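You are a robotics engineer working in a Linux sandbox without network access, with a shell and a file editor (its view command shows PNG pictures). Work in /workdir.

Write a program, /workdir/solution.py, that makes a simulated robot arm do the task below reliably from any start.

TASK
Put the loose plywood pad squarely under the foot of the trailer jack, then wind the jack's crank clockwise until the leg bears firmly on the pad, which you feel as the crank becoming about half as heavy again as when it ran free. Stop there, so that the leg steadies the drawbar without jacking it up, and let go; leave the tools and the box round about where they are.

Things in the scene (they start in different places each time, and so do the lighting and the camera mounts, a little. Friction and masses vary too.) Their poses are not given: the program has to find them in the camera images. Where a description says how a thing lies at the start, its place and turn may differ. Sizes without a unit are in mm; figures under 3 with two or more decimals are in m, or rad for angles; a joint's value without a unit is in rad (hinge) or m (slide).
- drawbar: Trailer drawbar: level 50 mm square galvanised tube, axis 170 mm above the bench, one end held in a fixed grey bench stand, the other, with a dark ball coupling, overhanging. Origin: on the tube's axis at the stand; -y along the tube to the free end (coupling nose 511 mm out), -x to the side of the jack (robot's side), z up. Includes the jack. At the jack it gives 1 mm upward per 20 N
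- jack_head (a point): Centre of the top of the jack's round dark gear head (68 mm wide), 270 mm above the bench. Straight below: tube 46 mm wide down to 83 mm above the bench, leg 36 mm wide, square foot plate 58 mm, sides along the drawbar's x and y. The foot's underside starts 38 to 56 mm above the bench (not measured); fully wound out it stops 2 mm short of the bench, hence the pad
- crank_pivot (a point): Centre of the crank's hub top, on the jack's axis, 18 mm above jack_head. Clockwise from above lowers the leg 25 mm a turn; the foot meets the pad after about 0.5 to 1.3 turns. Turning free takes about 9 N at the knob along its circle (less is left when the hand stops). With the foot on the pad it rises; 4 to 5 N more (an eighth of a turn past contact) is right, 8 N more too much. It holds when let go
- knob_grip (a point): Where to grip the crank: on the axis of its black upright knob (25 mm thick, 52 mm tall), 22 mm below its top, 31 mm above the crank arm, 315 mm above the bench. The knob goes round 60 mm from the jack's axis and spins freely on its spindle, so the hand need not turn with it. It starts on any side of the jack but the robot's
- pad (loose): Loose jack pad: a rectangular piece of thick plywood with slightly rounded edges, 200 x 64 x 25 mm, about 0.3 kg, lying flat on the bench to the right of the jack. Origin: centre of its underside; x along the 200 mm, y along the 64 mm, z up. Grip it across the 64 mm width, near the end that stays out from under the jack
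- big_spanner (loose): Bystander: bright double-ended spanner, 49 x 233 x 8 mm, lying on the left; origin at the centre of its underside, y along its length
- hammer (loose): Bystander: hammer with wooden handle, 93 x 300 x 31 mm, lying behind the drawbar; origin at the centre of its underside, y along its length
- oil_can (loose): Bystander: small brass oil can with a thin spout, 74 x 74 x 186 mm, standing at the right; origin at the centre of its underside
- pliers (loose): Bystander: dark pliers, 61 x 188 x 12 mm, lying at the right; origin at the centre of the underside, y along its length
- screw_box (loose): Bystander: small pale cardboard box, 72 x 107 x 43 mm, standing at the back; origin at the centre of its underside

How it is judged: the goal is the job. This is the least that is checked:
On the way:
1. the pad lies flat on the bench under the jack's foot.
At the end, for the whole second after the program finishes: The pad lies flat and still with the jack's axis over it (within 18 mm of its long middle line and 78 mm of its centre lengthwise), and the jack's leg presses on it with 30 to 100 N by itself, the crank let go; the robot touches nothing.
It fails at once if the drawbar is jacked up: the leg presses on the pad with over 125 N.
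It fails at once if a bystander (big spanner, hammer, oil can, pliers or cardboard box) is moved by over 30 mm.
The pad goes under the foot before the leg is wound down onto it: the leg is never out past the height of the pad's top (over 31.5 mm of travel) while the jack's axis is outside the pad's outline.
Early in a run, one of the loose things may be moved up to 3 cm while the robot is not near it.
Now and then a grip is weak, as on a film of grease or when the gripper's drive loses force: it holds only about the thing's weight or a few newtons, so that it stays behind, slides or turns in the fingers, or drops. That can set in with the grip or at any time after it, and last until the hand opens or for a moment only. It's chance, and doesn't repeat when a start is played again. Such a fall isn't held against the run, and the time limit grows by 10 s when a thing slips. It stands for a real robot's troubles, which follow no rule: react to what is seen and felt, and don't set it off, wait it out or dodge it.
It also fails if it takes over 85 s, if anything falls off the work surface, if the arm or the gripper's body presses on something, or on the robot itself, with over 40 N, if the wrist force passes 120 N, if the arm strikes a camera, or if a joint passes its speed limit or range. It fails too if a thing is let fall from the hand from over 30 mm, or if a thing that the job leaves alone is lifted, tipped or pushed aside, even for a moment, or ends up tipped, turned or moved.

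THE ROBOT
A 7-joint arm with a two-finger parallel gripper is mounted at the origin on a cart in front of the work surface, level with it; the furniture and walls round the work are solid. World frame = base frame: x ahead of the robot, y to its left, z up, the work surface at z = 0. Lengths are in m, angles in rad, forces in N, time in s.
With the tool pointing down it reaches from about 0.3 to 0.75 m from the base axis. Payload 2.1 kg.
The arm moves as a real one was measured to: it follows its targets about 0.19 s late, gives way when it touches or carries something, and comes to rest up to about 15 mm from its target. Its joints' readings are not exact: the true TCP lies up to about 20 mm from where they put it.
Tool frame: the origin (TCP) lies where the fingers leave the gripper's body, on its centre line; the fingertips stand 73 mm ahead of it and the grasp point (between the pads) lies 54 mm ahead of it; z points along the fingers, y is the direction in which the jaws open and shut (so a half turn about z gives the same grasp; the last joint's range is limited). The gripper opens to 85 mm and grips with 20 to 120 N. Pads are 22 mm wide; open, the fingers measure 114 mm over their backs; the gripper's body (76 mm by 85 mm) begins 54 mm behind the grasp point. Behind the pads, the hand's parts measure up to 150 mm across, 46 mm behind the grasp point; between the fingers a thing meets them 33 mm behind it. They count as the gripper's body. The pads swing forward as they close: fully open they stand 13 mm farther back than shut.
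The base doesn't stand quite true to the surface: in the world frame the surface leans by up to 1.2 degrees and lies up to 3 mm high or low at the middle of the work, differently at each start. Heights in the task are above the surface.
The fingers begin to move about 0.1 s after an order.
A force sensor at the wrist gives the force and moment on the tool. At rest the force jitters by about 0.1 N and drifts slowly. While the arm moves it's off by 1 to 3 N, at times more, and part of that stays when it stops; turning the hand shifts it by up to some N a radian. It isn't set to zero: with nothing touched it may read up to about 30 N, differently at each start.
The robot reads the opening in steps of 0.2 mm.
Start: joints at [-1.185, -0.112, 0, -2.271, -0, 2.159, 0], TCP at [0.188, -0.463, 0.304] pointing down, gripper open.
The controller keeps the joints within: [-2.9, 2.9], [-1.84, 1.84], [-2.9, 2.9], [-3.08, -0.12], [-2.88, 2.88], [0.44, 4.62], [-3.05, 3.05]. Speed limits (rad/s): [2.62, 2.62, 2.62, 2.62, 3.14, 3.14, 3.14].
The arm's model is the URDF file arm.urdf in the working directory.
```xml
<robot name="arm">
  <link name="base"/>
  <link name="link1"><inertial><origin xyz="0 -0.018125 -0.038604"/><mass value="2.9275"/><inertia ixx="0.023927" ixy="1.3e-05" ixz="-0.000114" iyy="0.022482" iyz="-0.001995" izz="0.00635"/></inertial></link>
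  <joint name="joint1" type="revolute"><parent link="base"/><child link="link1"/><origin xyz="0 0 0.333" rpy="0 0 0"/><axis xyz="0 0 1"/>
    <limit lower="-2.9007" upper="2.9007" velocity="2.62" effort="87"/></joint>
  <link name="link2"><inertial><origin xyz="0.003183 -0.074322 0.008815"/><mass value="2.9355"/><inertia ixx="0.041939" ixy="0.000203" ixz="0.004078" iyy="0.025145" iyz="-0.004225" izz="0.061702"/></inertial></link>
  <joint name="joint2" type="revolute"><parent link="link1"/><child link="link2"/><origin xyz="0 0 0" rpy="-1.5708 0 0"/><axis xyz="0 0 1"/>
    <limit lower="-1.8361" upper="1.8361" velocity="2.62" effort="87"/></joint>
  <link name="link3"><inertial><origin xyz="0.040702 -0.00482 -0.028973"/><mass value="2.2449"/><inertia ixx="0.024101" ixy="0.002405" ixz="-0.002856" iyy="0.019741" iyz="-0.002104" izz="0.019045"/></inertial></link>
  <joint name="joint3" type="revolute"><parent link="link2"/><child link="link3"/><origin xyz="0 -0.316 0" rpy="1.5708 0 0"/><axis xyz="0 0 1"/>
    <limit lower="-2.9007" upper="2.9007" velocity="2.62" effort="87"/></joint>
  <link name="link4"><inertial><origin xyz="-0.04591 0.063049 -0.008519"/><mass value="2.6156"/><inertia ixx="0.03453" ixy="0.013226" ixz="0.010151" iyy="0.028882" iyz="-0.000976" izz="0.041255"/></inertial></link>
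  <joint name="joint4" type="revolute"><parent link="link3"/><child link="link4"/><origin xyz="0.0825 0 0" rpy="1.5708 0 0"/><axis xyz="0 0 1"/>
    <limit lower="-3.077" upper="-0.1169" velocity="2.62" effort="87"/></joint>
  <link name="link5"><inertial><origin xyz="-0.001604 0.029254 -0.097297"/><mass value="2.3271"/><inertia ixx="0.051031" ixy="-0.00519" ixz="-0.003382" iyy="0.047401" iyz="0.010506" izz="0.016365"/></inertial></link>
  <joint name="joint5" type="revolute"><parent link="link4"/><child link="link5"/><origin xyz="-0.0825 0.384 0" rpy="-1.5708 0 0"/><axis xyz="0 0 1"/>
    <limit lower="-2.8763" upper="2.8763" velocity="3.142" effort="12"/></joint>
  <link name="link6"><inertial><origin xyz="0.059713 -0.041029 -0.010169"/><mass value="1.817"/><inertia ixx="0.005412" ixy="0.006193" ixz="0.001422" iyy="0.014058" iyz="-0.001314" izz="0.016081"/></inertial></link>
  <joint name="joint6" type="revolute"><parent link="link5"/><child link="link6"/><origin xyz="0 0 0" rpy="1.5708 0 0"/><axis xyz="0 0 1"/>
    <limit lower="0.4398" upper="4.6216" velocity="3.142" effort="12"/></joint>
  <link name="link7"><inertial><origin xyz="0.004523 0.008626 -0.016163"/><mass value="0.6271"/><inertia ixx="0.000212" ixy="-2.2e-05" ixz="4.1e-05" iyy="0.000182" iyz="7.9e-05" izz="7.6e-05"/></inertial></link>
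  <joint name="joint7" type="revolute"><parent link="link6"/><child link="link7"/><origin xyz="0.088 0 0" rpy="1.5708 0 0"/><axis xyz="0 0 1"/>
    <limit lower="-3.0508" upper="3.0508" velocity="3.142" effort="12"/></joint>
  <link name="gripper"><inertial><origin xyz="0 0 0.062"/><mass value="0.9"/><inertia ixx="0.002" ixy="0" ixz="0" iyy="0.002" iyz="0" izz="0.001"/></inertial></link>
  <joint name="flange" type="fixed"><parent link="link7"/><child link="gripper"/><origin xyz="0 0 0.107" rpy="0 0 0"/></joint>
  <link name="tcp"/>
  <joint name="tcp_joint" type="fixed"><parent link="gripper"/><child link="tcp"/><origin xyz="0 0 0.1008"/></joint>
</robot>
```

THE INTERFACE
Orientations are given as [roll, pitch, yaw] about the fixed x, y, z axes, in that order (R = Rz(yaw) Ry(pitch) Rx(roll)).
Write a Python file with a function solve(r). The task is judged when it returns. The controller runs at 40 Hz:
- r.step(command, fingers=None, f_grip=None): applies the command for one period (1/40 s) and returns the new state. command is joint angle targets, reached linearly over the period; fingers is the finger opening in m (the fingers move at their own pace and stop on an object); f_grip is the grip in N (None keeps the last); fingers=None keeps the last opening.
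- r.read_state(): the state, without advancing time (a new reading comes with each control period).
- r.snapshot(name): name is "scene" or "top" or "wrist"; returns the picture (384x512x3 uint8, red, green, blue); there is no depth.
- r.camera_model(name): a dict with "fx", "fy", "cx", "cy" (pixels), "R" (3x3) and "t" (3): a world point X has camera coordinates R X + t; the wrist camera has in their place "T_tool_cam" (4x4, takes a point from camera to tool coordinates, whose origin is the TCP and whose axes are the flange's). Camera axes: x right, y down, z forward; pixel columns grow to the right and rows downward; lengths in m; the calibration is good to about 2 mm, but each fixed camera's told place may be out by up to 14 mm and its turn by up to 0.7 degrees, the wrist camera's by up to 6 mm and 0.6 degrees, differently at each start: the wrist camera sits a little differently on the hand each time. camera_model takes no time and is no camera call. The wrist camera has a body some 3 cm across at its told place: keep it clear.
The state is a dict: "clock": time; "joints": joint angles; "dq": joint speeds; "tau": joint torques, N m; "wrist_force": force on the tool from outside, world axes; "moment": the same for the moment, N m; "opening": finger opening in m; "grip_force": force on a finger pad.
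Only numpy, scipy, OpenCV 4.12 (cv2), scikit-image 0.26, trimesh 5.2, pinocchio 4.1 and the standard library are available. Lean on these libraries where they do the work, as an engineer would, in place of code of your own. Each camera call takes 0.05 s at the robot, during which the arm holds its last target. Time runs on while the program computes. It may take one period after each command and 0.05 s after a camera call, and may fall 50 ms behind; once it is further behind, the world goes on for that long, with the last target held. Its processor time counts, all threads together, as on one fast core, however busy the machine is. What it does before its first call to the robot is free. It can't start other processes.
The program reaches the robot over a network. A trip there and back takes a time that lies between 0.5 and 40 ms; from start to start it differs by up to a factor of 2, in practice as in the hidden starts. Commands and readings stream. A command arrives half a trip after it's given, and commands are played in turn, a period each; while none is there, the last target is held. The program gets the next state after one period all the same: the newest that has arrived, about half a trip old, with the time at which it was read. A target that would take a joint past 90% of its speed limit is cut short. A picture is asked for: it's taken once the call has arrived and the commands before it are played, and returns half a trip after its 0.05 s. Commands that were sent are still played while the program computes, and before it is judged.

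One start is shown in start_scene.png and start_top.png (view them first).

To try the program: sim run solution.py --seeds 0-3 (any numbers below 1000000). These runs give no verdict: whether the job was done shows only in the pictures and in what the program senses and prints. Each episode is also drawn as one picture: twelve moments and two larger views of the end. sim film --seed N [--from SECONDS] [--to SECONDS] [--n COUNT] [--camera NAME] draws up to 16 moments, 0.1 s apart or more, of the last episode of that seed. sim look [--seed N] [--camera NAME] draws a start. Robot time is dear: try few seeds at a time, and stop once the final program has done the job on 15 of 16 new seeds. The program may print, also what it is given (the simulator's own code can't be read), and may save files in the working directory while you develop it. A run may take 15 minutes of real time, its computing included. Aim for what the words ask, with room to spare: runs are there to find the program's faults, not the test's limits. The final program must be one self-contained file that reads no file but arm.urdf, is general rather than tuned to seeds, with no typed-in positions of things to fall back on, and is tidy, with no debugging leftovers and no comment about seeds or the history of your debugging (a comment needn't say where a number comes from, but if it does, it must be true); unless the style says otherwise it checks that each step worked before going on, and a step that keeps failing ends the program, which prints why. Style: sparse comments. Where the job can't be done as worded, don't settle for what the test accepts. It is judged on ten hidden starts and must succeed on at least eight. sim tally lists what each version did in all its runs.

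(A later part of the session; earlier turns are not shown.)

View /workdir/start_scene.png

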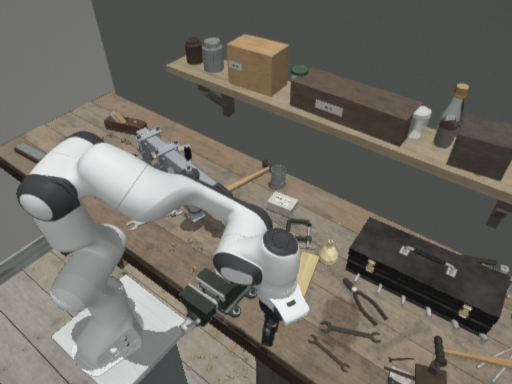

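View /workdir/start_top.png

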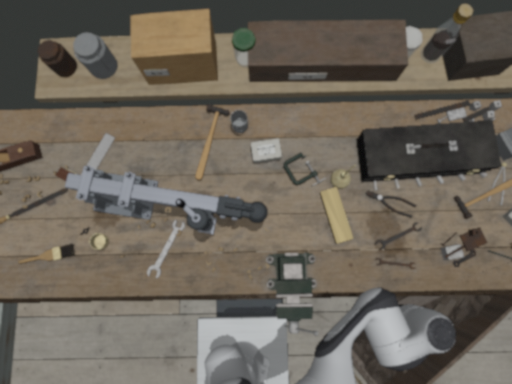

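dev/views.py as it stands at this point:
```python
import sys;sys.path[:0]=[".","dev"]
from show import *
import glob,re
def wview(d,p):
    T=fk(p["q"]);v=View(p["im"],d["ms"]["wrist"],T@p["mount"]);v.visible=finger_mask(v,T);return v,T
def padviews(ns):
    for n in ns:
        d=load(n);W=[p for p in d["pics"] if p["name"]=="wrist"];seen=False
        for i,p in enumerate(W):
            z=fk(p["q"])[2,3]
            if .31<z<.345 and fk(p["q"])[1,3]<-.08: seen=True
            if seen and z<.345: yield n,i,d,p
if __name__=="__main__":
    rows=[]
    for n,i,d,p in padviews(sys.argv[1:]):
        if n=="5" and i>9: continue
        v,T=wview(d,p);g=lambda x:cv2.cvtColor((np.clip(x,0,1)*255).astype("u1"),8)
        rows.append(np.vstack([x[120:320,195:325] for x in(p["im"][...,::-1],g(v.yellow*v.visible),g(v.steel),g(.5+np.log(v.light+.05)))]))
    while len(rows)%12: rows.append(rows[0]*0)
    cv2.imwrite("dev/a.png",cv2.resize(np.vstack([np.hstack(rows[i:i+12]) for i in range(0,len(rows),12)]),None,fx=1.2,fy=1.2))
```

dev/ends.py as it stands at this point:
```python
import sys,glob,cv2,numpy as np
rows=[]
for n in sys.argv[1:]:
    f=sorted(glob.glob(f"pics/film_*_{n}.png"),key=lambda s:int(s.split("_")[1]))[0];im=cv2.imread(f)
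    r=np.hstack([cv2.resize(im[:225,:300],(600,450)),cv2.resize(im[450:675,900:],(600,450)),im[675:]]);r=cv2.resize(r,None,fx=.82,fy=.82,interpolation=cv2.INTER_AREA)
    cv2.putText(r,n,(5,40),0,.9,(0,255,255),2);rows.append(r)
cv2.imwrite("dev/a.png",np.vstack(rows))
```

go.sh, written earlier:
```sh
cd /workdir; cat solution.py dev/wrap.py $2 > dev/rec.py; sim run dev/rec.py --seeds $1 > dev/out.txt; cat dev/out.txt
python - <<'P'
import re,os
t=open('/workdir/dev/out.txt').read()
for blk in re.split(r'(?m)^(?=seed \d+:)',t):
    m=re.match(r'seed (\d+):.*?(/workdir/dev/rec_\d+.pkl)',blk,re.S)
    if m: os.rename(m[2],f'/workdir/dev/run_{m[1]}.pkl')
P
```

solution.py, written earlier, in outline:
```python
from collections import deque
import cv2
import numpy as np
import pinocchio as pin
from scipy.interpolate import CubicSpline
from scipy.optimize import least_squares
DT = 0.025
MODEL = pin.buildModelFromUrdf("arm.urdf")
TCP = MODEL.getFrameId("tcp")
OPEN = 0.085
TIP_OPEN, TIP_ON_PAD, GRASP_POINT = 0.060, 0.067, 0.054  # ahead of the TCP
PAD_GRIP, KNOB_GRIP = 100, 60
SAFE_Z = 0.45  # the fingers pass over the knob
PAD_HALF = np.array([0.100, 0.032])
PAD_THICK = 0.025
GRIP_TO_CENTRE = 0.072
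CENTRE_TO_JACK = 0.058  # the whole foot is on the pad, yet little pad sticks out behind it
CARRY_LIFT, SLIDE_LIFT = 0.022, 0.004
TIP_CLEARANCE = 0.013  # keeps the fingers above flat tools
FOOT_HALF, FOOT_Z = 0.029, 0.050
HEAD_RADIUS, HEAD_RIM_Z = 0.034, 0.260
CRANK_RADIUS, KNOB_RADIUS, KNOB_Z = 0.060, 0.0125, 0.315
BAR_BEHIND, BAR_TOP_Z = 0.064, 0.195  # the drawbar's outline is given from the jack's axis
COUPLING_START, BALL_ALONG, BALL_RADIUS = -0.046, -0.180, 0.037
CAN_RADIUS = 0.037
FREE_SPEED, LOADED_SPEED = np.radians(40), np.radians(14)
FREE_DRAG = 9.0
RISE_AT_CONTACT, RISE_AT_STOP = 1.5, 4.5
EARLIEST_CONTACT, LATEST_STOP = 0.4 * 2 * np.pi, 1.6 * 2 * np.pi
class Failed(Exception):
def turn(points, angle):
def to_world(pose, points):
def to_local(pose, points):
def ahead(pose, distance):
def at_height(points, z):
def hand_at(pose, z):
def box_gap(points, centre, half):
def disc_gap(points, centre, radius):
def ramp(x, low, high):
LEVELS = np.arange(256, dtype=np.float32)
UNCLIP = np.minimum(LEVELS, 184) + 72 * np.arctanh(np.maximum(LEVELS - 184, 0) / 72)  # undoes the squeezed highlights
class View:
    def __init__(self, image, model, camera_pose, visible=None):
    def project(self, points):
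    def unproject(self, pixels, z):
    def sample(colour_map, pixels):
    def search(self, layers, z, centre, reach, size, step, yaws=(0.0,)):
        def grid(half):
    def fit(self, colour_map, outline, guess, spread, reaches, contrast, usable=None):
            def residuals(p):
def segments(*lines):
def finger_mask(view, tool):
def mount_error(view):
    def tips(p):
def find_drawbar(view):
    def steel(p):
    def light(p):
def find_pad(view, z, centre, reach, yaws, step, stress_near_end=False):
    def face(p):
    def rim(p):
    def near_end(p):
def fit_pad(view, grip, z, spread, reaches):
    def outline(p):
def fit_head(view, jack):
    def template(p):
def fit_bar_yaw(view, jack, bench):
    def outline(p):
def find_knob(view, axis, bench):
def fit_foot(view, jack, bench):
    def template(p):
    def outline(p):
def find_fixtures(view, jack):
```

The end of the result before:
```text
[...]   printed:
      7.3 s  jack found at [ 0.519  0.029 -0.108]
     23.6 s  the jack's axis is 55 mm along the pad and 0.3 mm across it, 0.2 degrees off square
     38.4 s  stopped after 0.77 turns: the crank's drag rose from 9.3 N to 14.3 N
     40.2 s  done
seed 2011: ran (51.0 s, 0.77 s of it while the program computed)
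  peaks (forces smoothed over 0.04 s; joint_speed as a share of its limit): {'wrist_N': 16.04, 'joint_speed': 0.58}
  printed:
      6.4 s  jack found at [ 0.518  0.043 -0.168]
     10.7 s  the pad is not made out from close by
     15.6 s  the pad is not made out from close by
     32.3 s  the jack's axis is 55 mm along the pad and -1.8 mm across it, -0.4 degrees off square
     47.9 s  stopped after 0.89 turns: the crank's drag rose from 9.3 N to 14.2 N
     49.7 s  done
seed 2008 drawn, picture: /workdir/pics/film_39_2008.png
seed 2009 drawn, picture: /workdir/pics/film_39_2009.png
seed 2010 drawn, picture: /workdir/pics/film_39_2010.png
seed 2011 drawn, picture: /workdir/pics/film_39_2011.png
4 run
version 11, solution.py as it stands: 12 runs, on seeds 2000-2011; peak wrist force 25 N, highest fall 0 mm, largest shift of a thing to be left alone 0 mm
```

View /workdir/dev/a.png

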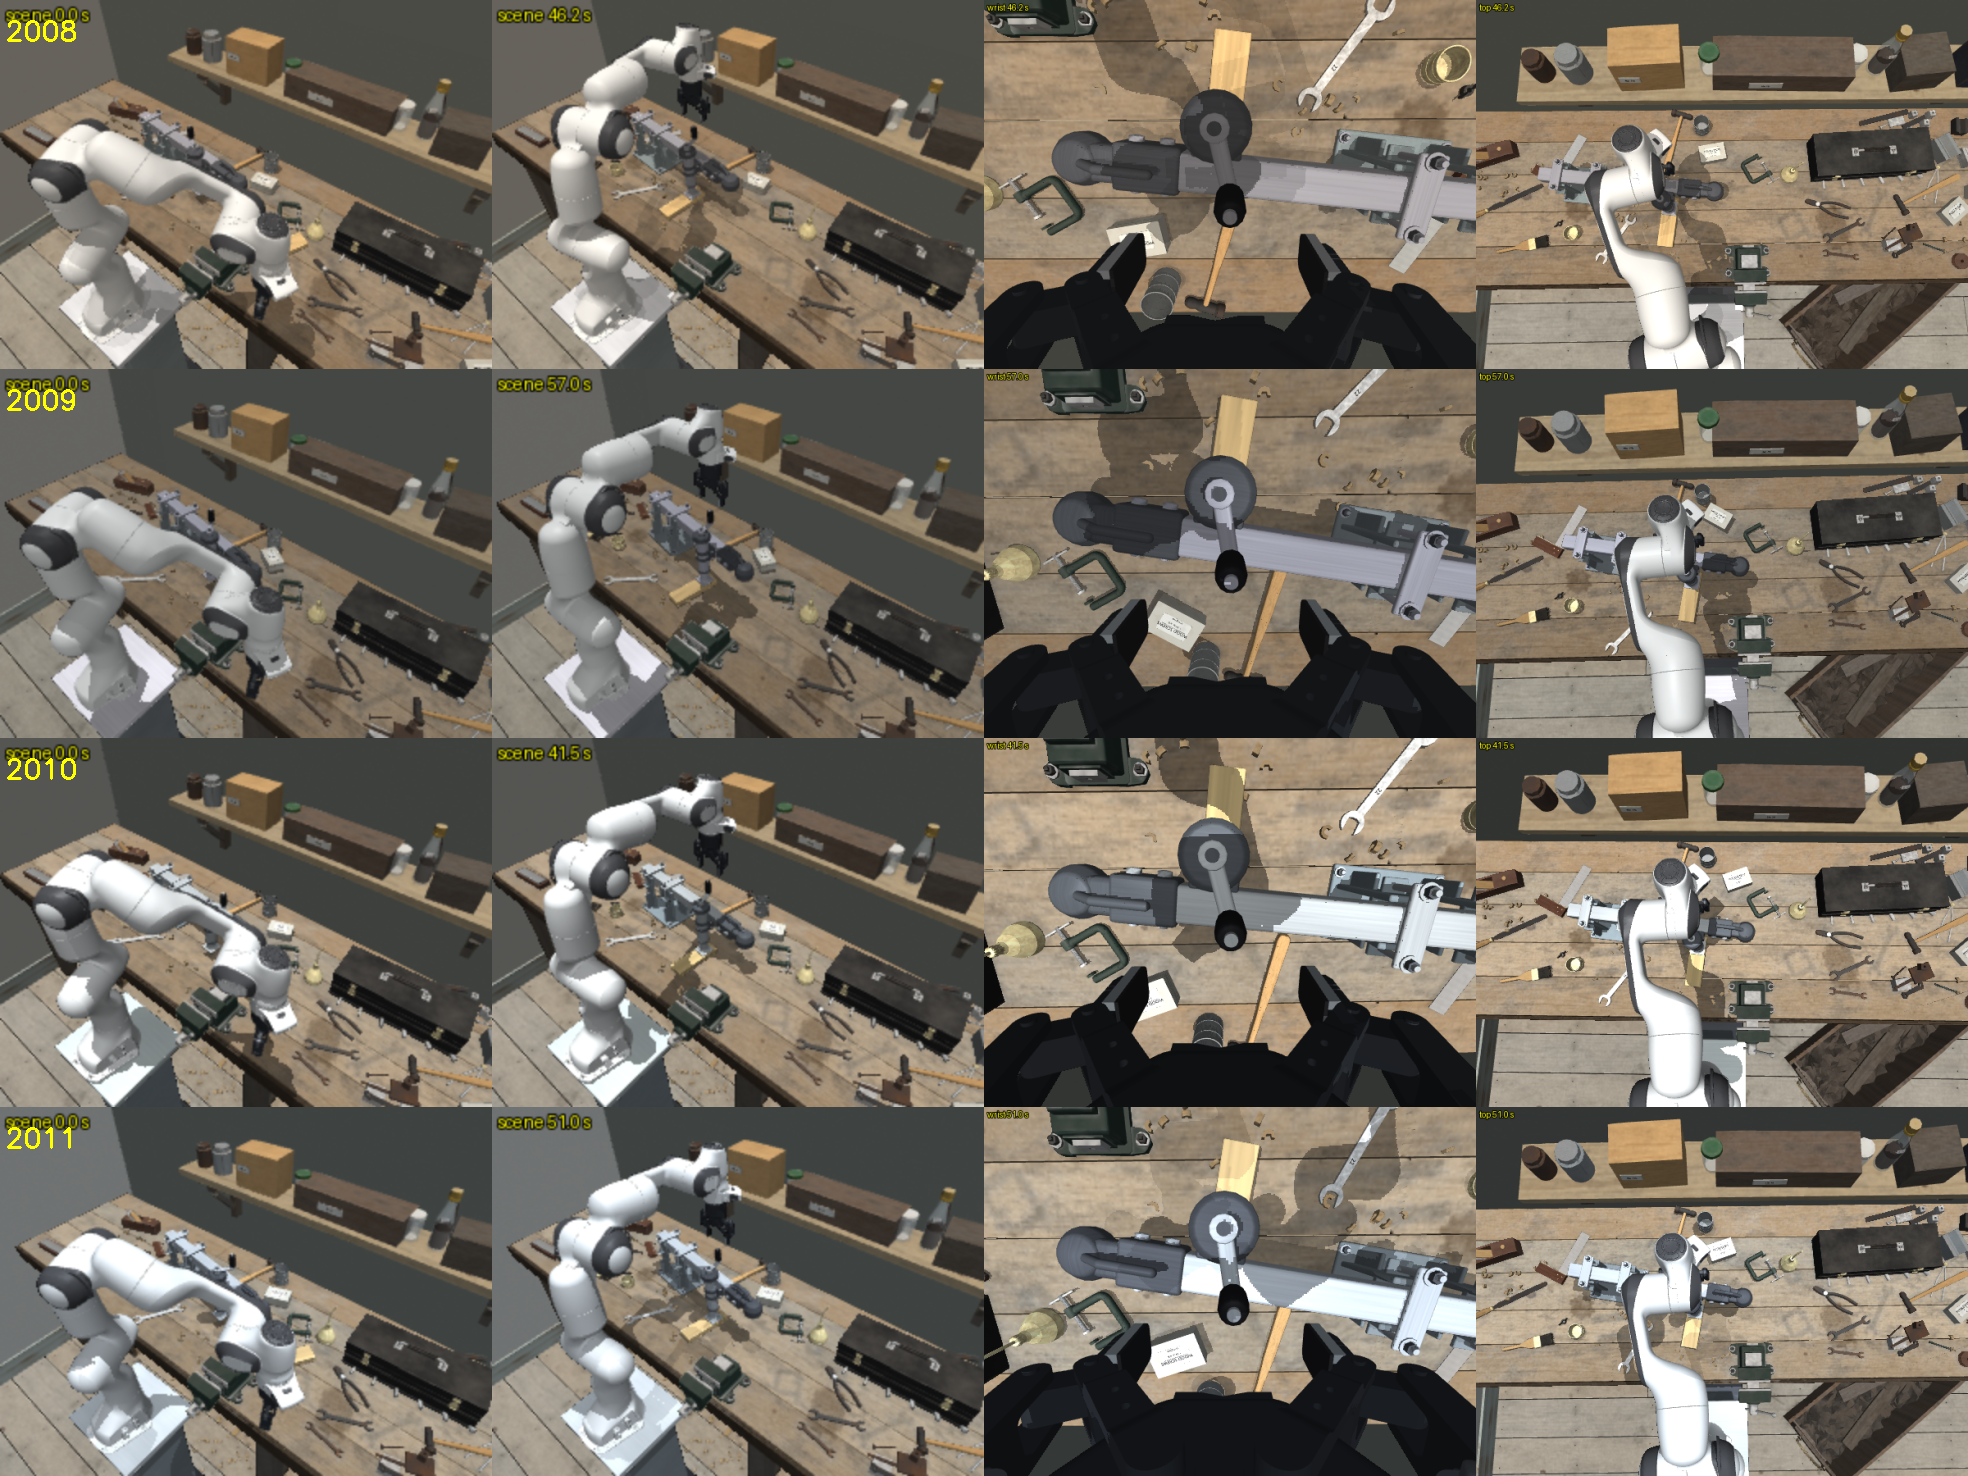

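```bash
cd /workdir && sim film --seed 2011 --from 7.5 --to 22.5 --n 16 --camera wrist; sim film --seed 2009 --from 10 --to 36 --n 16 --camera wrist
```

```text
picture: /workdir/pics/part_1_2011.png
picture: /workdir/pics/part_2_2009.png
```

View /workdir/pics/part_1_2011.png

View /workdir/pics/part_2_2009.png

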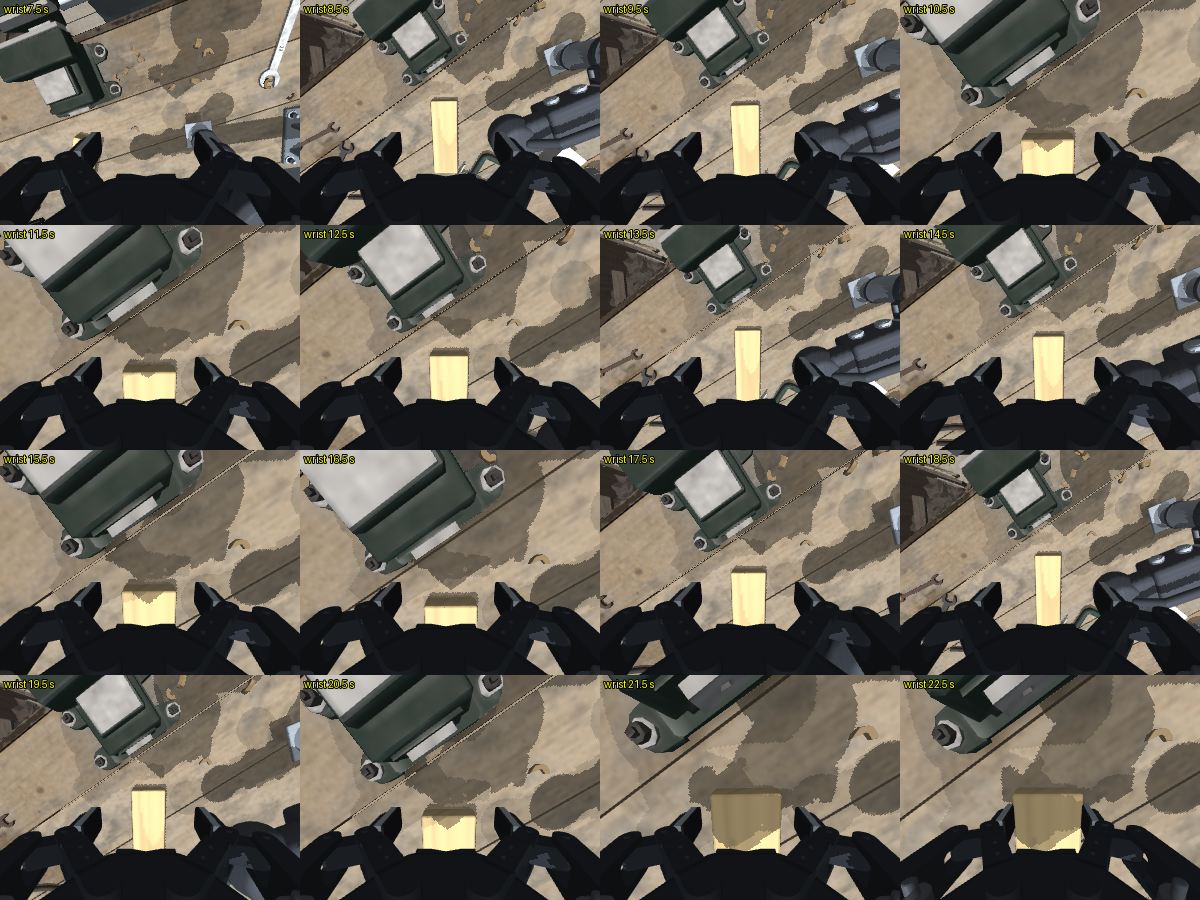

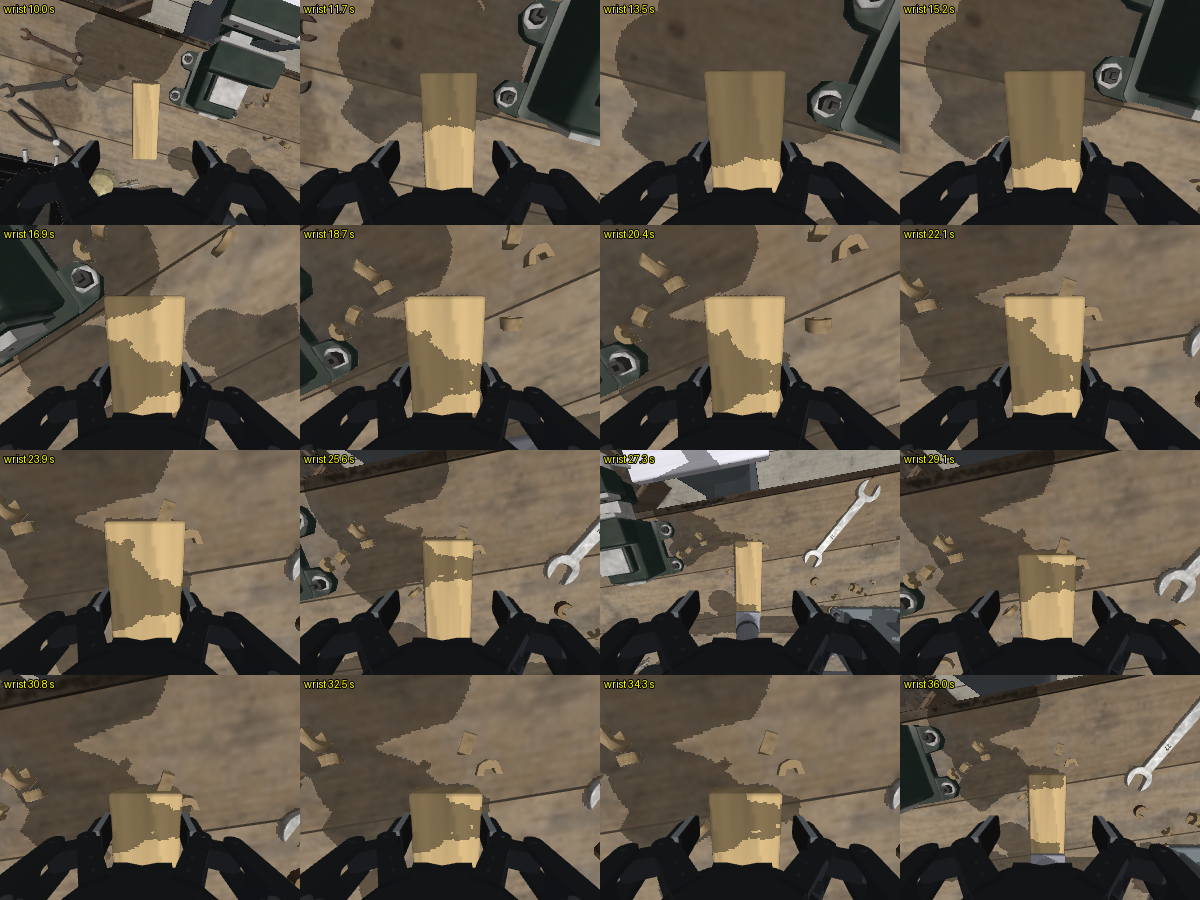

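```bash
cd /workdir && OMP_NUM_THREADS=1 python dev/t_top.py | grep pick | sed 's/.*pick //' | awk '{print $1}' | sort -n | head -16 | tr '\n' ' '; echo
cat > dev/t_close.py <<'E'
import sys;sys.path[:0]=[".","dev"]
from views import *
import solution as S
of=S.View.fit
def fit(self,*a,**k):
    p,f=of(self,*a,**k);fit.last=f;return p,f
S.View.fit=fit
for n,i,d,p in padviews(sys.argv[1:]):
    v,T=wview(d,p)
    if T[2,3]>.2: continue
    yaw=np.arctan2(T[1,0],T[0,0]);g=np.r_[T[:2,3],yaw]
    r=fit_pad(v,g,T[2,3]-.1,[.01,.01,.01,.008],(18,8,4))
    near,far,side=GRIP_TO_CENTRE-.1,GRIP_TO_CENTRE+.1,.032
    xs=np.linspace(near+.008,far-.008,40);out=[]
    for back in (0,.01,.02,.03,.035):
        px=v.project(at_height(to_world(ahead(g,back),np.c_[xs,xs*0+side]),T[2,3]-.1));out.append(int((v.sample(v.visible,px[None])>.5).sum()))
    print(n,i,[int(x.sum()) for x in np.split(fit.last,[20,30,70])],"visible side points when drawn back",out,p["mount"][:3,3].round(3))
E
python dev/t_close.py 1 3 7 10 11 102 105 110 145
```

```text
0.042 0.055 0.058 0.063 0.064 0.066 0.067 0.069 0.073 0.074 0.081 0.082 0.087 0.089 0.091 0.093 
1 4 [20, 0, 17, 17] visible side points when drawn back [18, 16, 14, 12, 11] [-0.069 -0.008 -0.067]
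3 4 [20, 0, 19, 19] visible side points when drawn back [18, 16, 14, 12, 11] [-0.066 -0.003 -0.066]
7 4 [20, 0, 19, 19] visible side points when drawn back [18, 16, 14, 12, 11] [-0.067 -0.005 -0.067]
10 4 [20, 0, 20, 20] visible side points when drawn back [19, 16, 14, 12, 11] [-0.07  -0.007 -0.071]
10 6 [20, 0, 17, 17] visible side points when drawn back [18, 16, 14, 12, 11] [-0.07  -0.007 -0.071]
11 4 [20, 0, 21, 21] visible side points when drawn back [19, 17, 14, 12, 11] [-0.071 -0.002 -0.07 ]
11 6 [20, 0, 18, 18] visible side points when drawn back [19, 17, 14, 12, 11] [-0.071 -0.002 -0.07 ]
102 4 [20, 0, 19, 19] visible side points when drawn back [18, 16, 14, 11, 10] [-0.064 -0.004 -0.073]
105 3 [20, 0, 17, 17] visible side points when drawn back [18, 16, 14, 12, 10] [-0.065  0.002 -0.067]
110 4 [20, 0, 18, 17] visible side points when drawn back [18, 16, 14, 12, 11] [-0.07  -0.003 -0.066]
145 3 [20, 0, 17, 17] visible side points when drawn back [18, 16, 14, 12, 11] [-0.068 -0.003 -0.071]
```

```bash
cd /workdir && cat > dev/inj_fit.py <<'E'

def _inject(R,job):
    global fit_pad
    of=fit_pad
    def fp(view,grip,z,spread,reaches):
        R.pics[-1].setdefault("calls",[]).append((np.array(grip),z,spread,reaches));return of(view,grip,z,spread,reaches)
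    fit_pad=fp
    def stop(): raise Failed("recording of the pad step only")
    job.wind_down=stop
E
bash dev/go.sh 2011 dev/inj_fit.py
cat > dev/t_close2.py <<'E'
import sys;sys.path[:0]=[".","dev"]
from views import *
import solution as S
of=S.View.fit
def fit(self,cm,outline,*a,**k):
    p,f=of(self,cm,outline,*a,**k);fit.last=cm,self.project(outline(p)[0]),f,self.project(outline(np.array(a[0]))[0]);return p,f
S.View.fit=fit
d=load("2011");rows=[]
for p in d["pics"]:
    for c in p.get("calls",[]):
        v,T=wview(d,p);r=fit_pad(v,*c);cm,px,f,px0=fit.last
        print(round(p["t"],1),T[:3,3].round(3),c[0].round(3),r,[int(x.sum()) for x in np.split(f,[20,30,70])])
        z=lambda x:cv2.resize(x[150:320,180:340],None,fx=2,fy=2,interpolation=cv2.INTER_CUBIC)
        im=z(p["im"][...,::-1].copy())
        for q,k,q0 in zip(px,f,px0):
            cv2.circle(im,((q-[180,150])*2).round().astype("i4"),1,(0,255,0) if k else (0,0,255),-1);cv2.circle(im,((q0-[180,150])*2).round().astype("i4"),0,(255,0,0),-1)
        g=lambda x:cv2.cvtColor((np.clip(x,0,1)*255).astype("u1"),8)
        rows.append(np.vstack([im,z(g(cm+.3)),z(g(v.yellow)),z(g(v.steel))]))
cv2.imwrite("dev/a.png",np.hstack(rows[:6]))
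E
python dev/t_close2.py
```

View /workdir/dev/a.png

```text
seed 2011: ran (24.99 s, 0.46 s of it while the program computed)
  peaks (forces smoothed over 0.04 s; joint_speed as a share of its limit): {'wrist_N': 16.19, 'joint_speed': 0.58}
  printed:
      6.3 s  jack found at [ 0.518  0.043 -0.168]
     23.2 s  the jack's axis is 54 mm along the pad and -0.3 mm across it, -1.0 degrees off square
     23.2 s  giving up: recording of the pad step only
    /workdir/dev/rec_1799227238848349876.pkl
seed 2011 drawn, picture: /workdir/pics/film_40_2011.png
1 run
8.7 [ 0.455 -0.212  0.331] [ 0.473 -0.239 -0.56 ] (array([ 0.47022103, -0.23243549, -0.58356653]), np.float64(0.053216451895108124)) [13, 0, 29, 37]
10.7 [ 0.442 -0.212  0.125] [ 0.47  -0.232 -0.584] (array([ 0.47216885, -0.23171277, -0.585719  ]), np.float64(0.03377143547535019)) [8, 0, 9, 9]
23.2 [0.388 0.066 0.3  ] [ 0.395  0.064 -0.167] (array([ 0.39415023,  0.06681638, -0.1845374 ]), np.float64(0.05255958485772252)) [17, 0, 19, 23]
```

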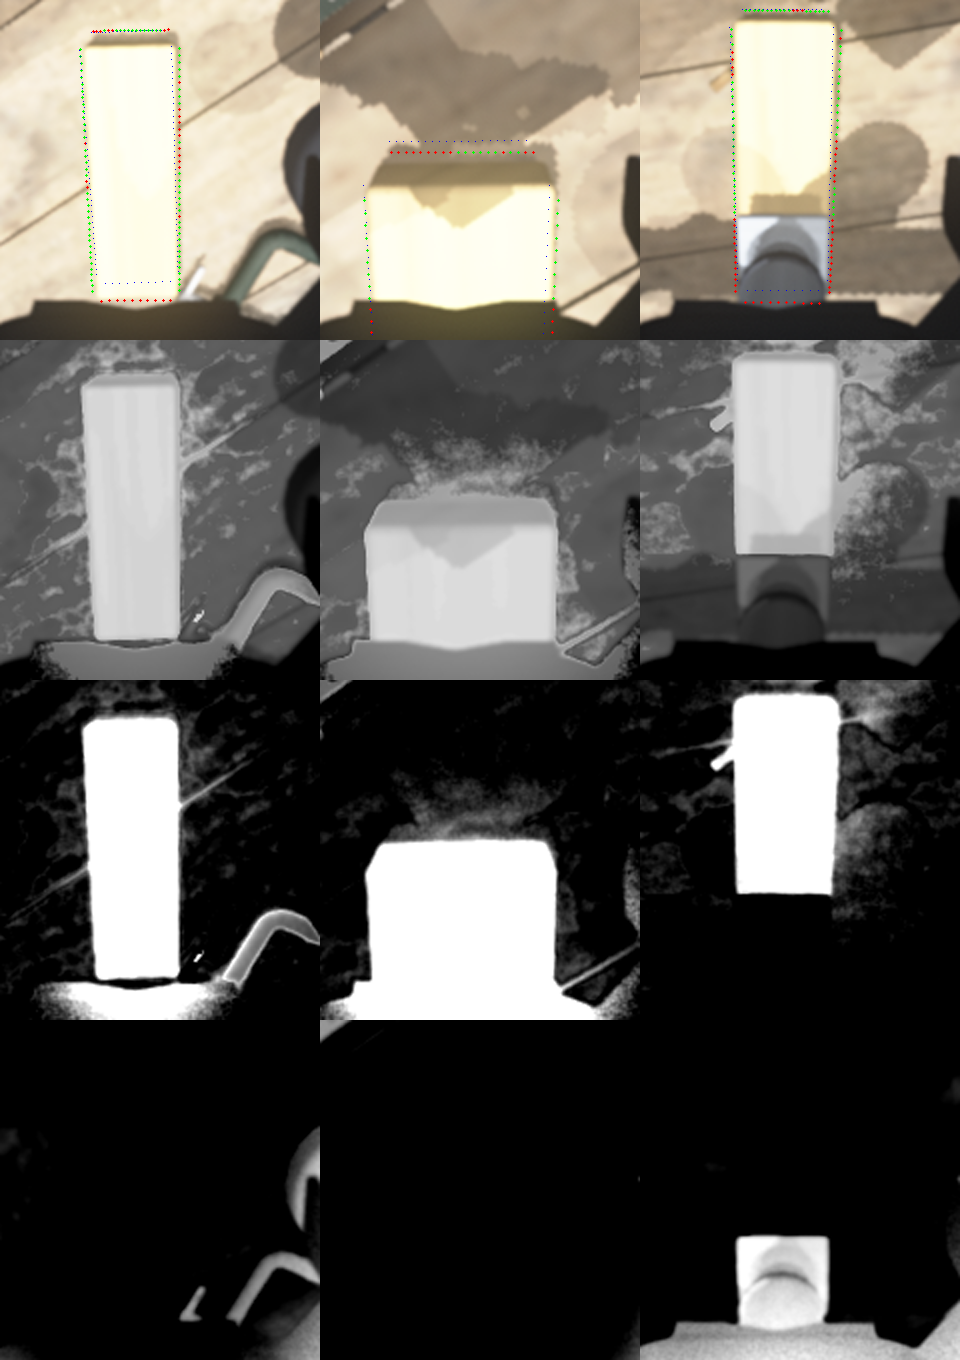

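```bash
cd /workdir && sim run solution.py --seeds 2012-2015; python dev/ends.py 2012 2013 2014 2015; sim tally | tail -3
```

View /workdir/dev/a.png

```text
seed 2012: ran (40.03 s, 0.47 s of it while the program computed)
  peaks (forces smoothed over 0.04 s; joint_speed as a share of its limit): {'wrist_N': 16.16, 'joint_speed': 0.51}
  printed:
      6.3 s  jack found at [0.547 0.025 0.024]
     21.6 s  the jack's axis is 58 mm along the pad and -0.5 mm across it, 0.5 degrees off square
     36.9 s  stopped after 0.90 turns: the crank's drag rose from 9.3 N to 14.3 N
     38.7 s  done
seed 2013: ran (41.64 s, 0.42 s of it while the program computed)
  peaks (forces smoothed over 0.04 s; joint_speed as a share of its limit): {'wrist_N': 19.67, 'joint_speed': 0.43}
  printed:
      6.5 s  jack found at [0.603 0.041 0.185]
     24.0 s  the jack's axis is 54 mm along the pad and -0.1 mm across it, 0.1 degrees off square
     38.5 s  stopped after 0.77 turns: the crank's drag rose from 9.3 N to 14.1 N
     40.3 s  done
seed 2014: ran (44.98 s, 0.46 s of it while the program computed)
  peaks (forces smoothed over 0.04 s; joint_speed as a share of its limit): {'wrist_N': 19.37, 'joint_speed': 0.75}
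  printed:
      6.7 s  jack found at [ 0.494  0.17  -0.126]
     24.6 s  the jack's axis is 56 mm along the pad and -2.7 mm across it, -0.1 degrees off square
     41.9 s  stopped after 1.09 turns: the crank's drag rose from 9.2 N to 14.0 N
     43.7 s  done
seed 2015: ran (61.8 s, 0.82 s of it while the program computed)
  peaks (forces smoothed over 0.04 s; joint_speed as a share of its limit): {'wrist_N': 18.74, 'joint_speed': 0.44}
  printed:
      6.9 s  jack found at [0.642 0.077 0.287]
     24.0 s  the jack's axis is 57 mm along the pad and 3.8 mm across it, 1.1 degrees off square
     27.4 s  the fingers closed to 60 mm, not on the pad
     30.2 s  the jack's axis is 57 mm along the pad and 4.0 mm across it, 3.9 degrees off square
     40.1 s  the jack's axis is 56 mm along the pad and 1.2 mm across it, 1.4 degrees off square
     58.7 s  stopped after 1.17 turns: the crank's drag rose from 9.4 N to 14.1 N
     60.5 s  done
seed 2012 drawn, picture: /workdir/pics/film_44_2012.png
seed 2013 drawn, picture: /workdir/pics/film_44_2013.png
seed 2014 drawn, picture: /workdir/pics/film_44_2014.png
seed 2015 drawn, picture: /workdir/pics/film_44_2015.png
4 run
version 10, dev/rec.py: 1 runs, on seeds 1; peak wrist force 18 N, highest fall 0 mm, largest shift of a thing to be left alone 0 mm
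version 11, solution.py as it stands: 16 runs, on seeds 2000-2015; peak wrist force 25 N, highest fall 0 mm, largest shift of a thing to be left alone 0 mm
version 12, dev/rec.py: 1 runs, on seeds 2011; peak wrist force 16 N, highest fall 0 mm, largest shift of a thing to be left alone 0 mm
```

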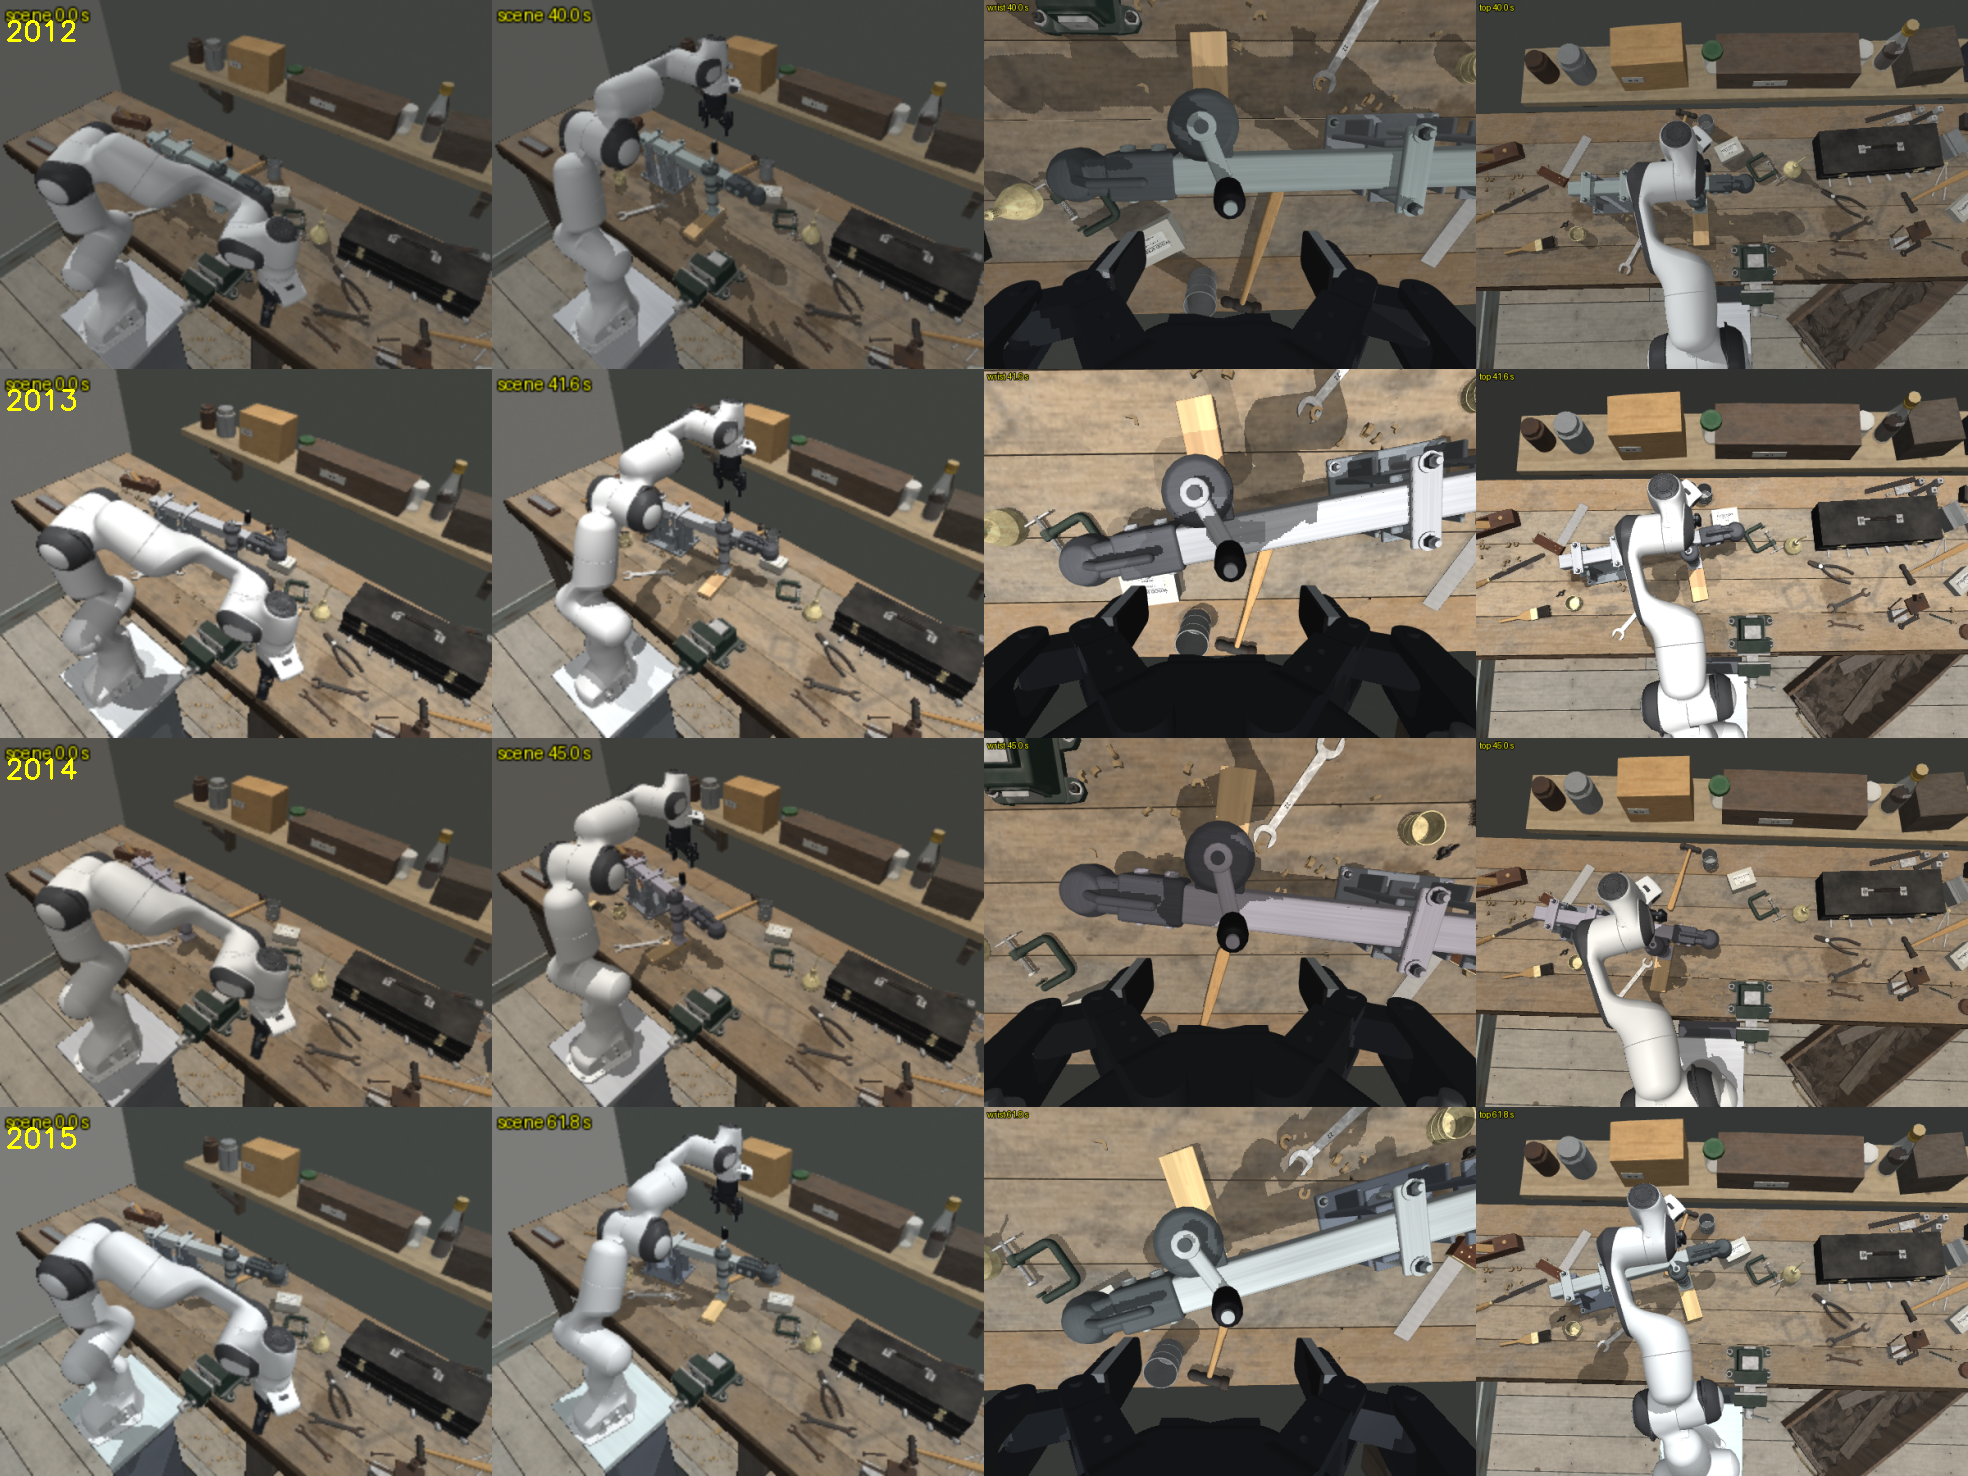

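```bash
cd /workdir && sim film --seed 2015 --from 25.5 --to 36 --n 16 --camera wrist; grep -n '#' solution.py; grep -nE 'seed|open\(|pickle' solution.py; wc -l solution.py
```

View /workdir/pics/part_3_2015.png

```text
picture: /workdir/pics/part_3_2015.png
19:TIP_OPEN, TIP_ON_PAD, GRASP_POINT = 0.060, 0.067, 0.054  # ahead of the TCP
21:SAFE_Z = 0.45  # the fingers pass over the knob
26:CENTRE_TO_JACK = 0.058  # the whole foot is on the pad, yet little pad sticks out behind it
28:TIP_CLEARANCE = 0.013  # keeps the fingers above flat tools
33:BAR_BEHIND, BAR_TOP_Z = 0.064, 0.195  # the drawbar's outline is given from the jack's axis
86:# Vision
89:UNCLIP = np.minimum(LEVELS, 184) + 72 * np.arctanh(np.maximum(LEVELS - 184, 0) / 72)  # undoes the squeezed highlights
261:    points += outward * 0.5 * (view.pose[2, 3] - z) / view.focal[0]  # blur widens the bright pad
306:    black = np.percentile(light, 1)  # glare lifts it
368:# Route
425:# Arm
430:    STIFFNESS = np.diag([45, 40, 45, 22, 38, 27, 12]), np.diag([340] * 3 + [10] * 3)  # at the joints, at the tool
564:# The job
710:        if to_local(self.jack, start[:2])[1] < -0.2:  # the arm hides nothing in front of the jack
714:        goal[:2] = to_world(goal, 0.7 * to_local(seen, grip[:2]))  # from on high the foot is misjudged as the pad was
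819:                arm.push = turn([0, -0.4 * level], angle)  # easing back would unload the leg
844 solution.py
```

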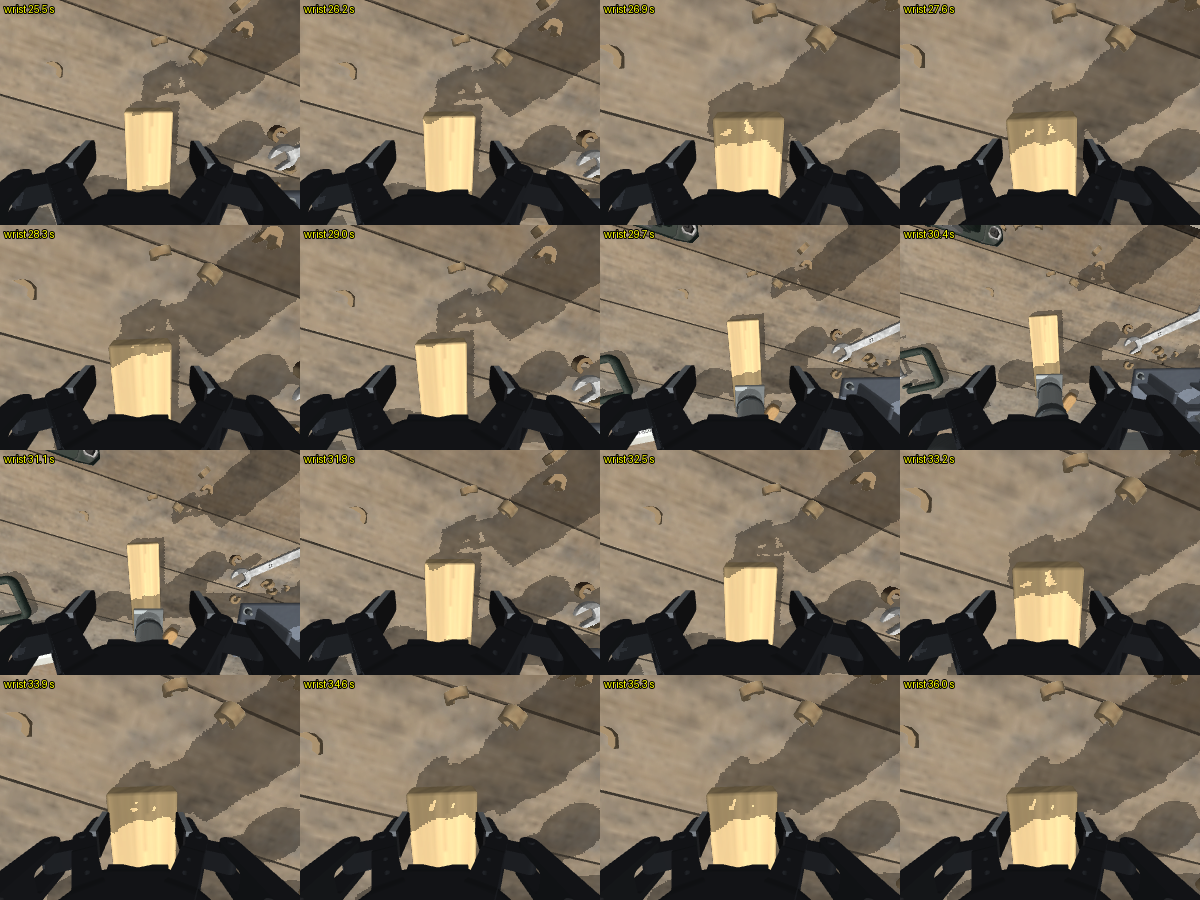

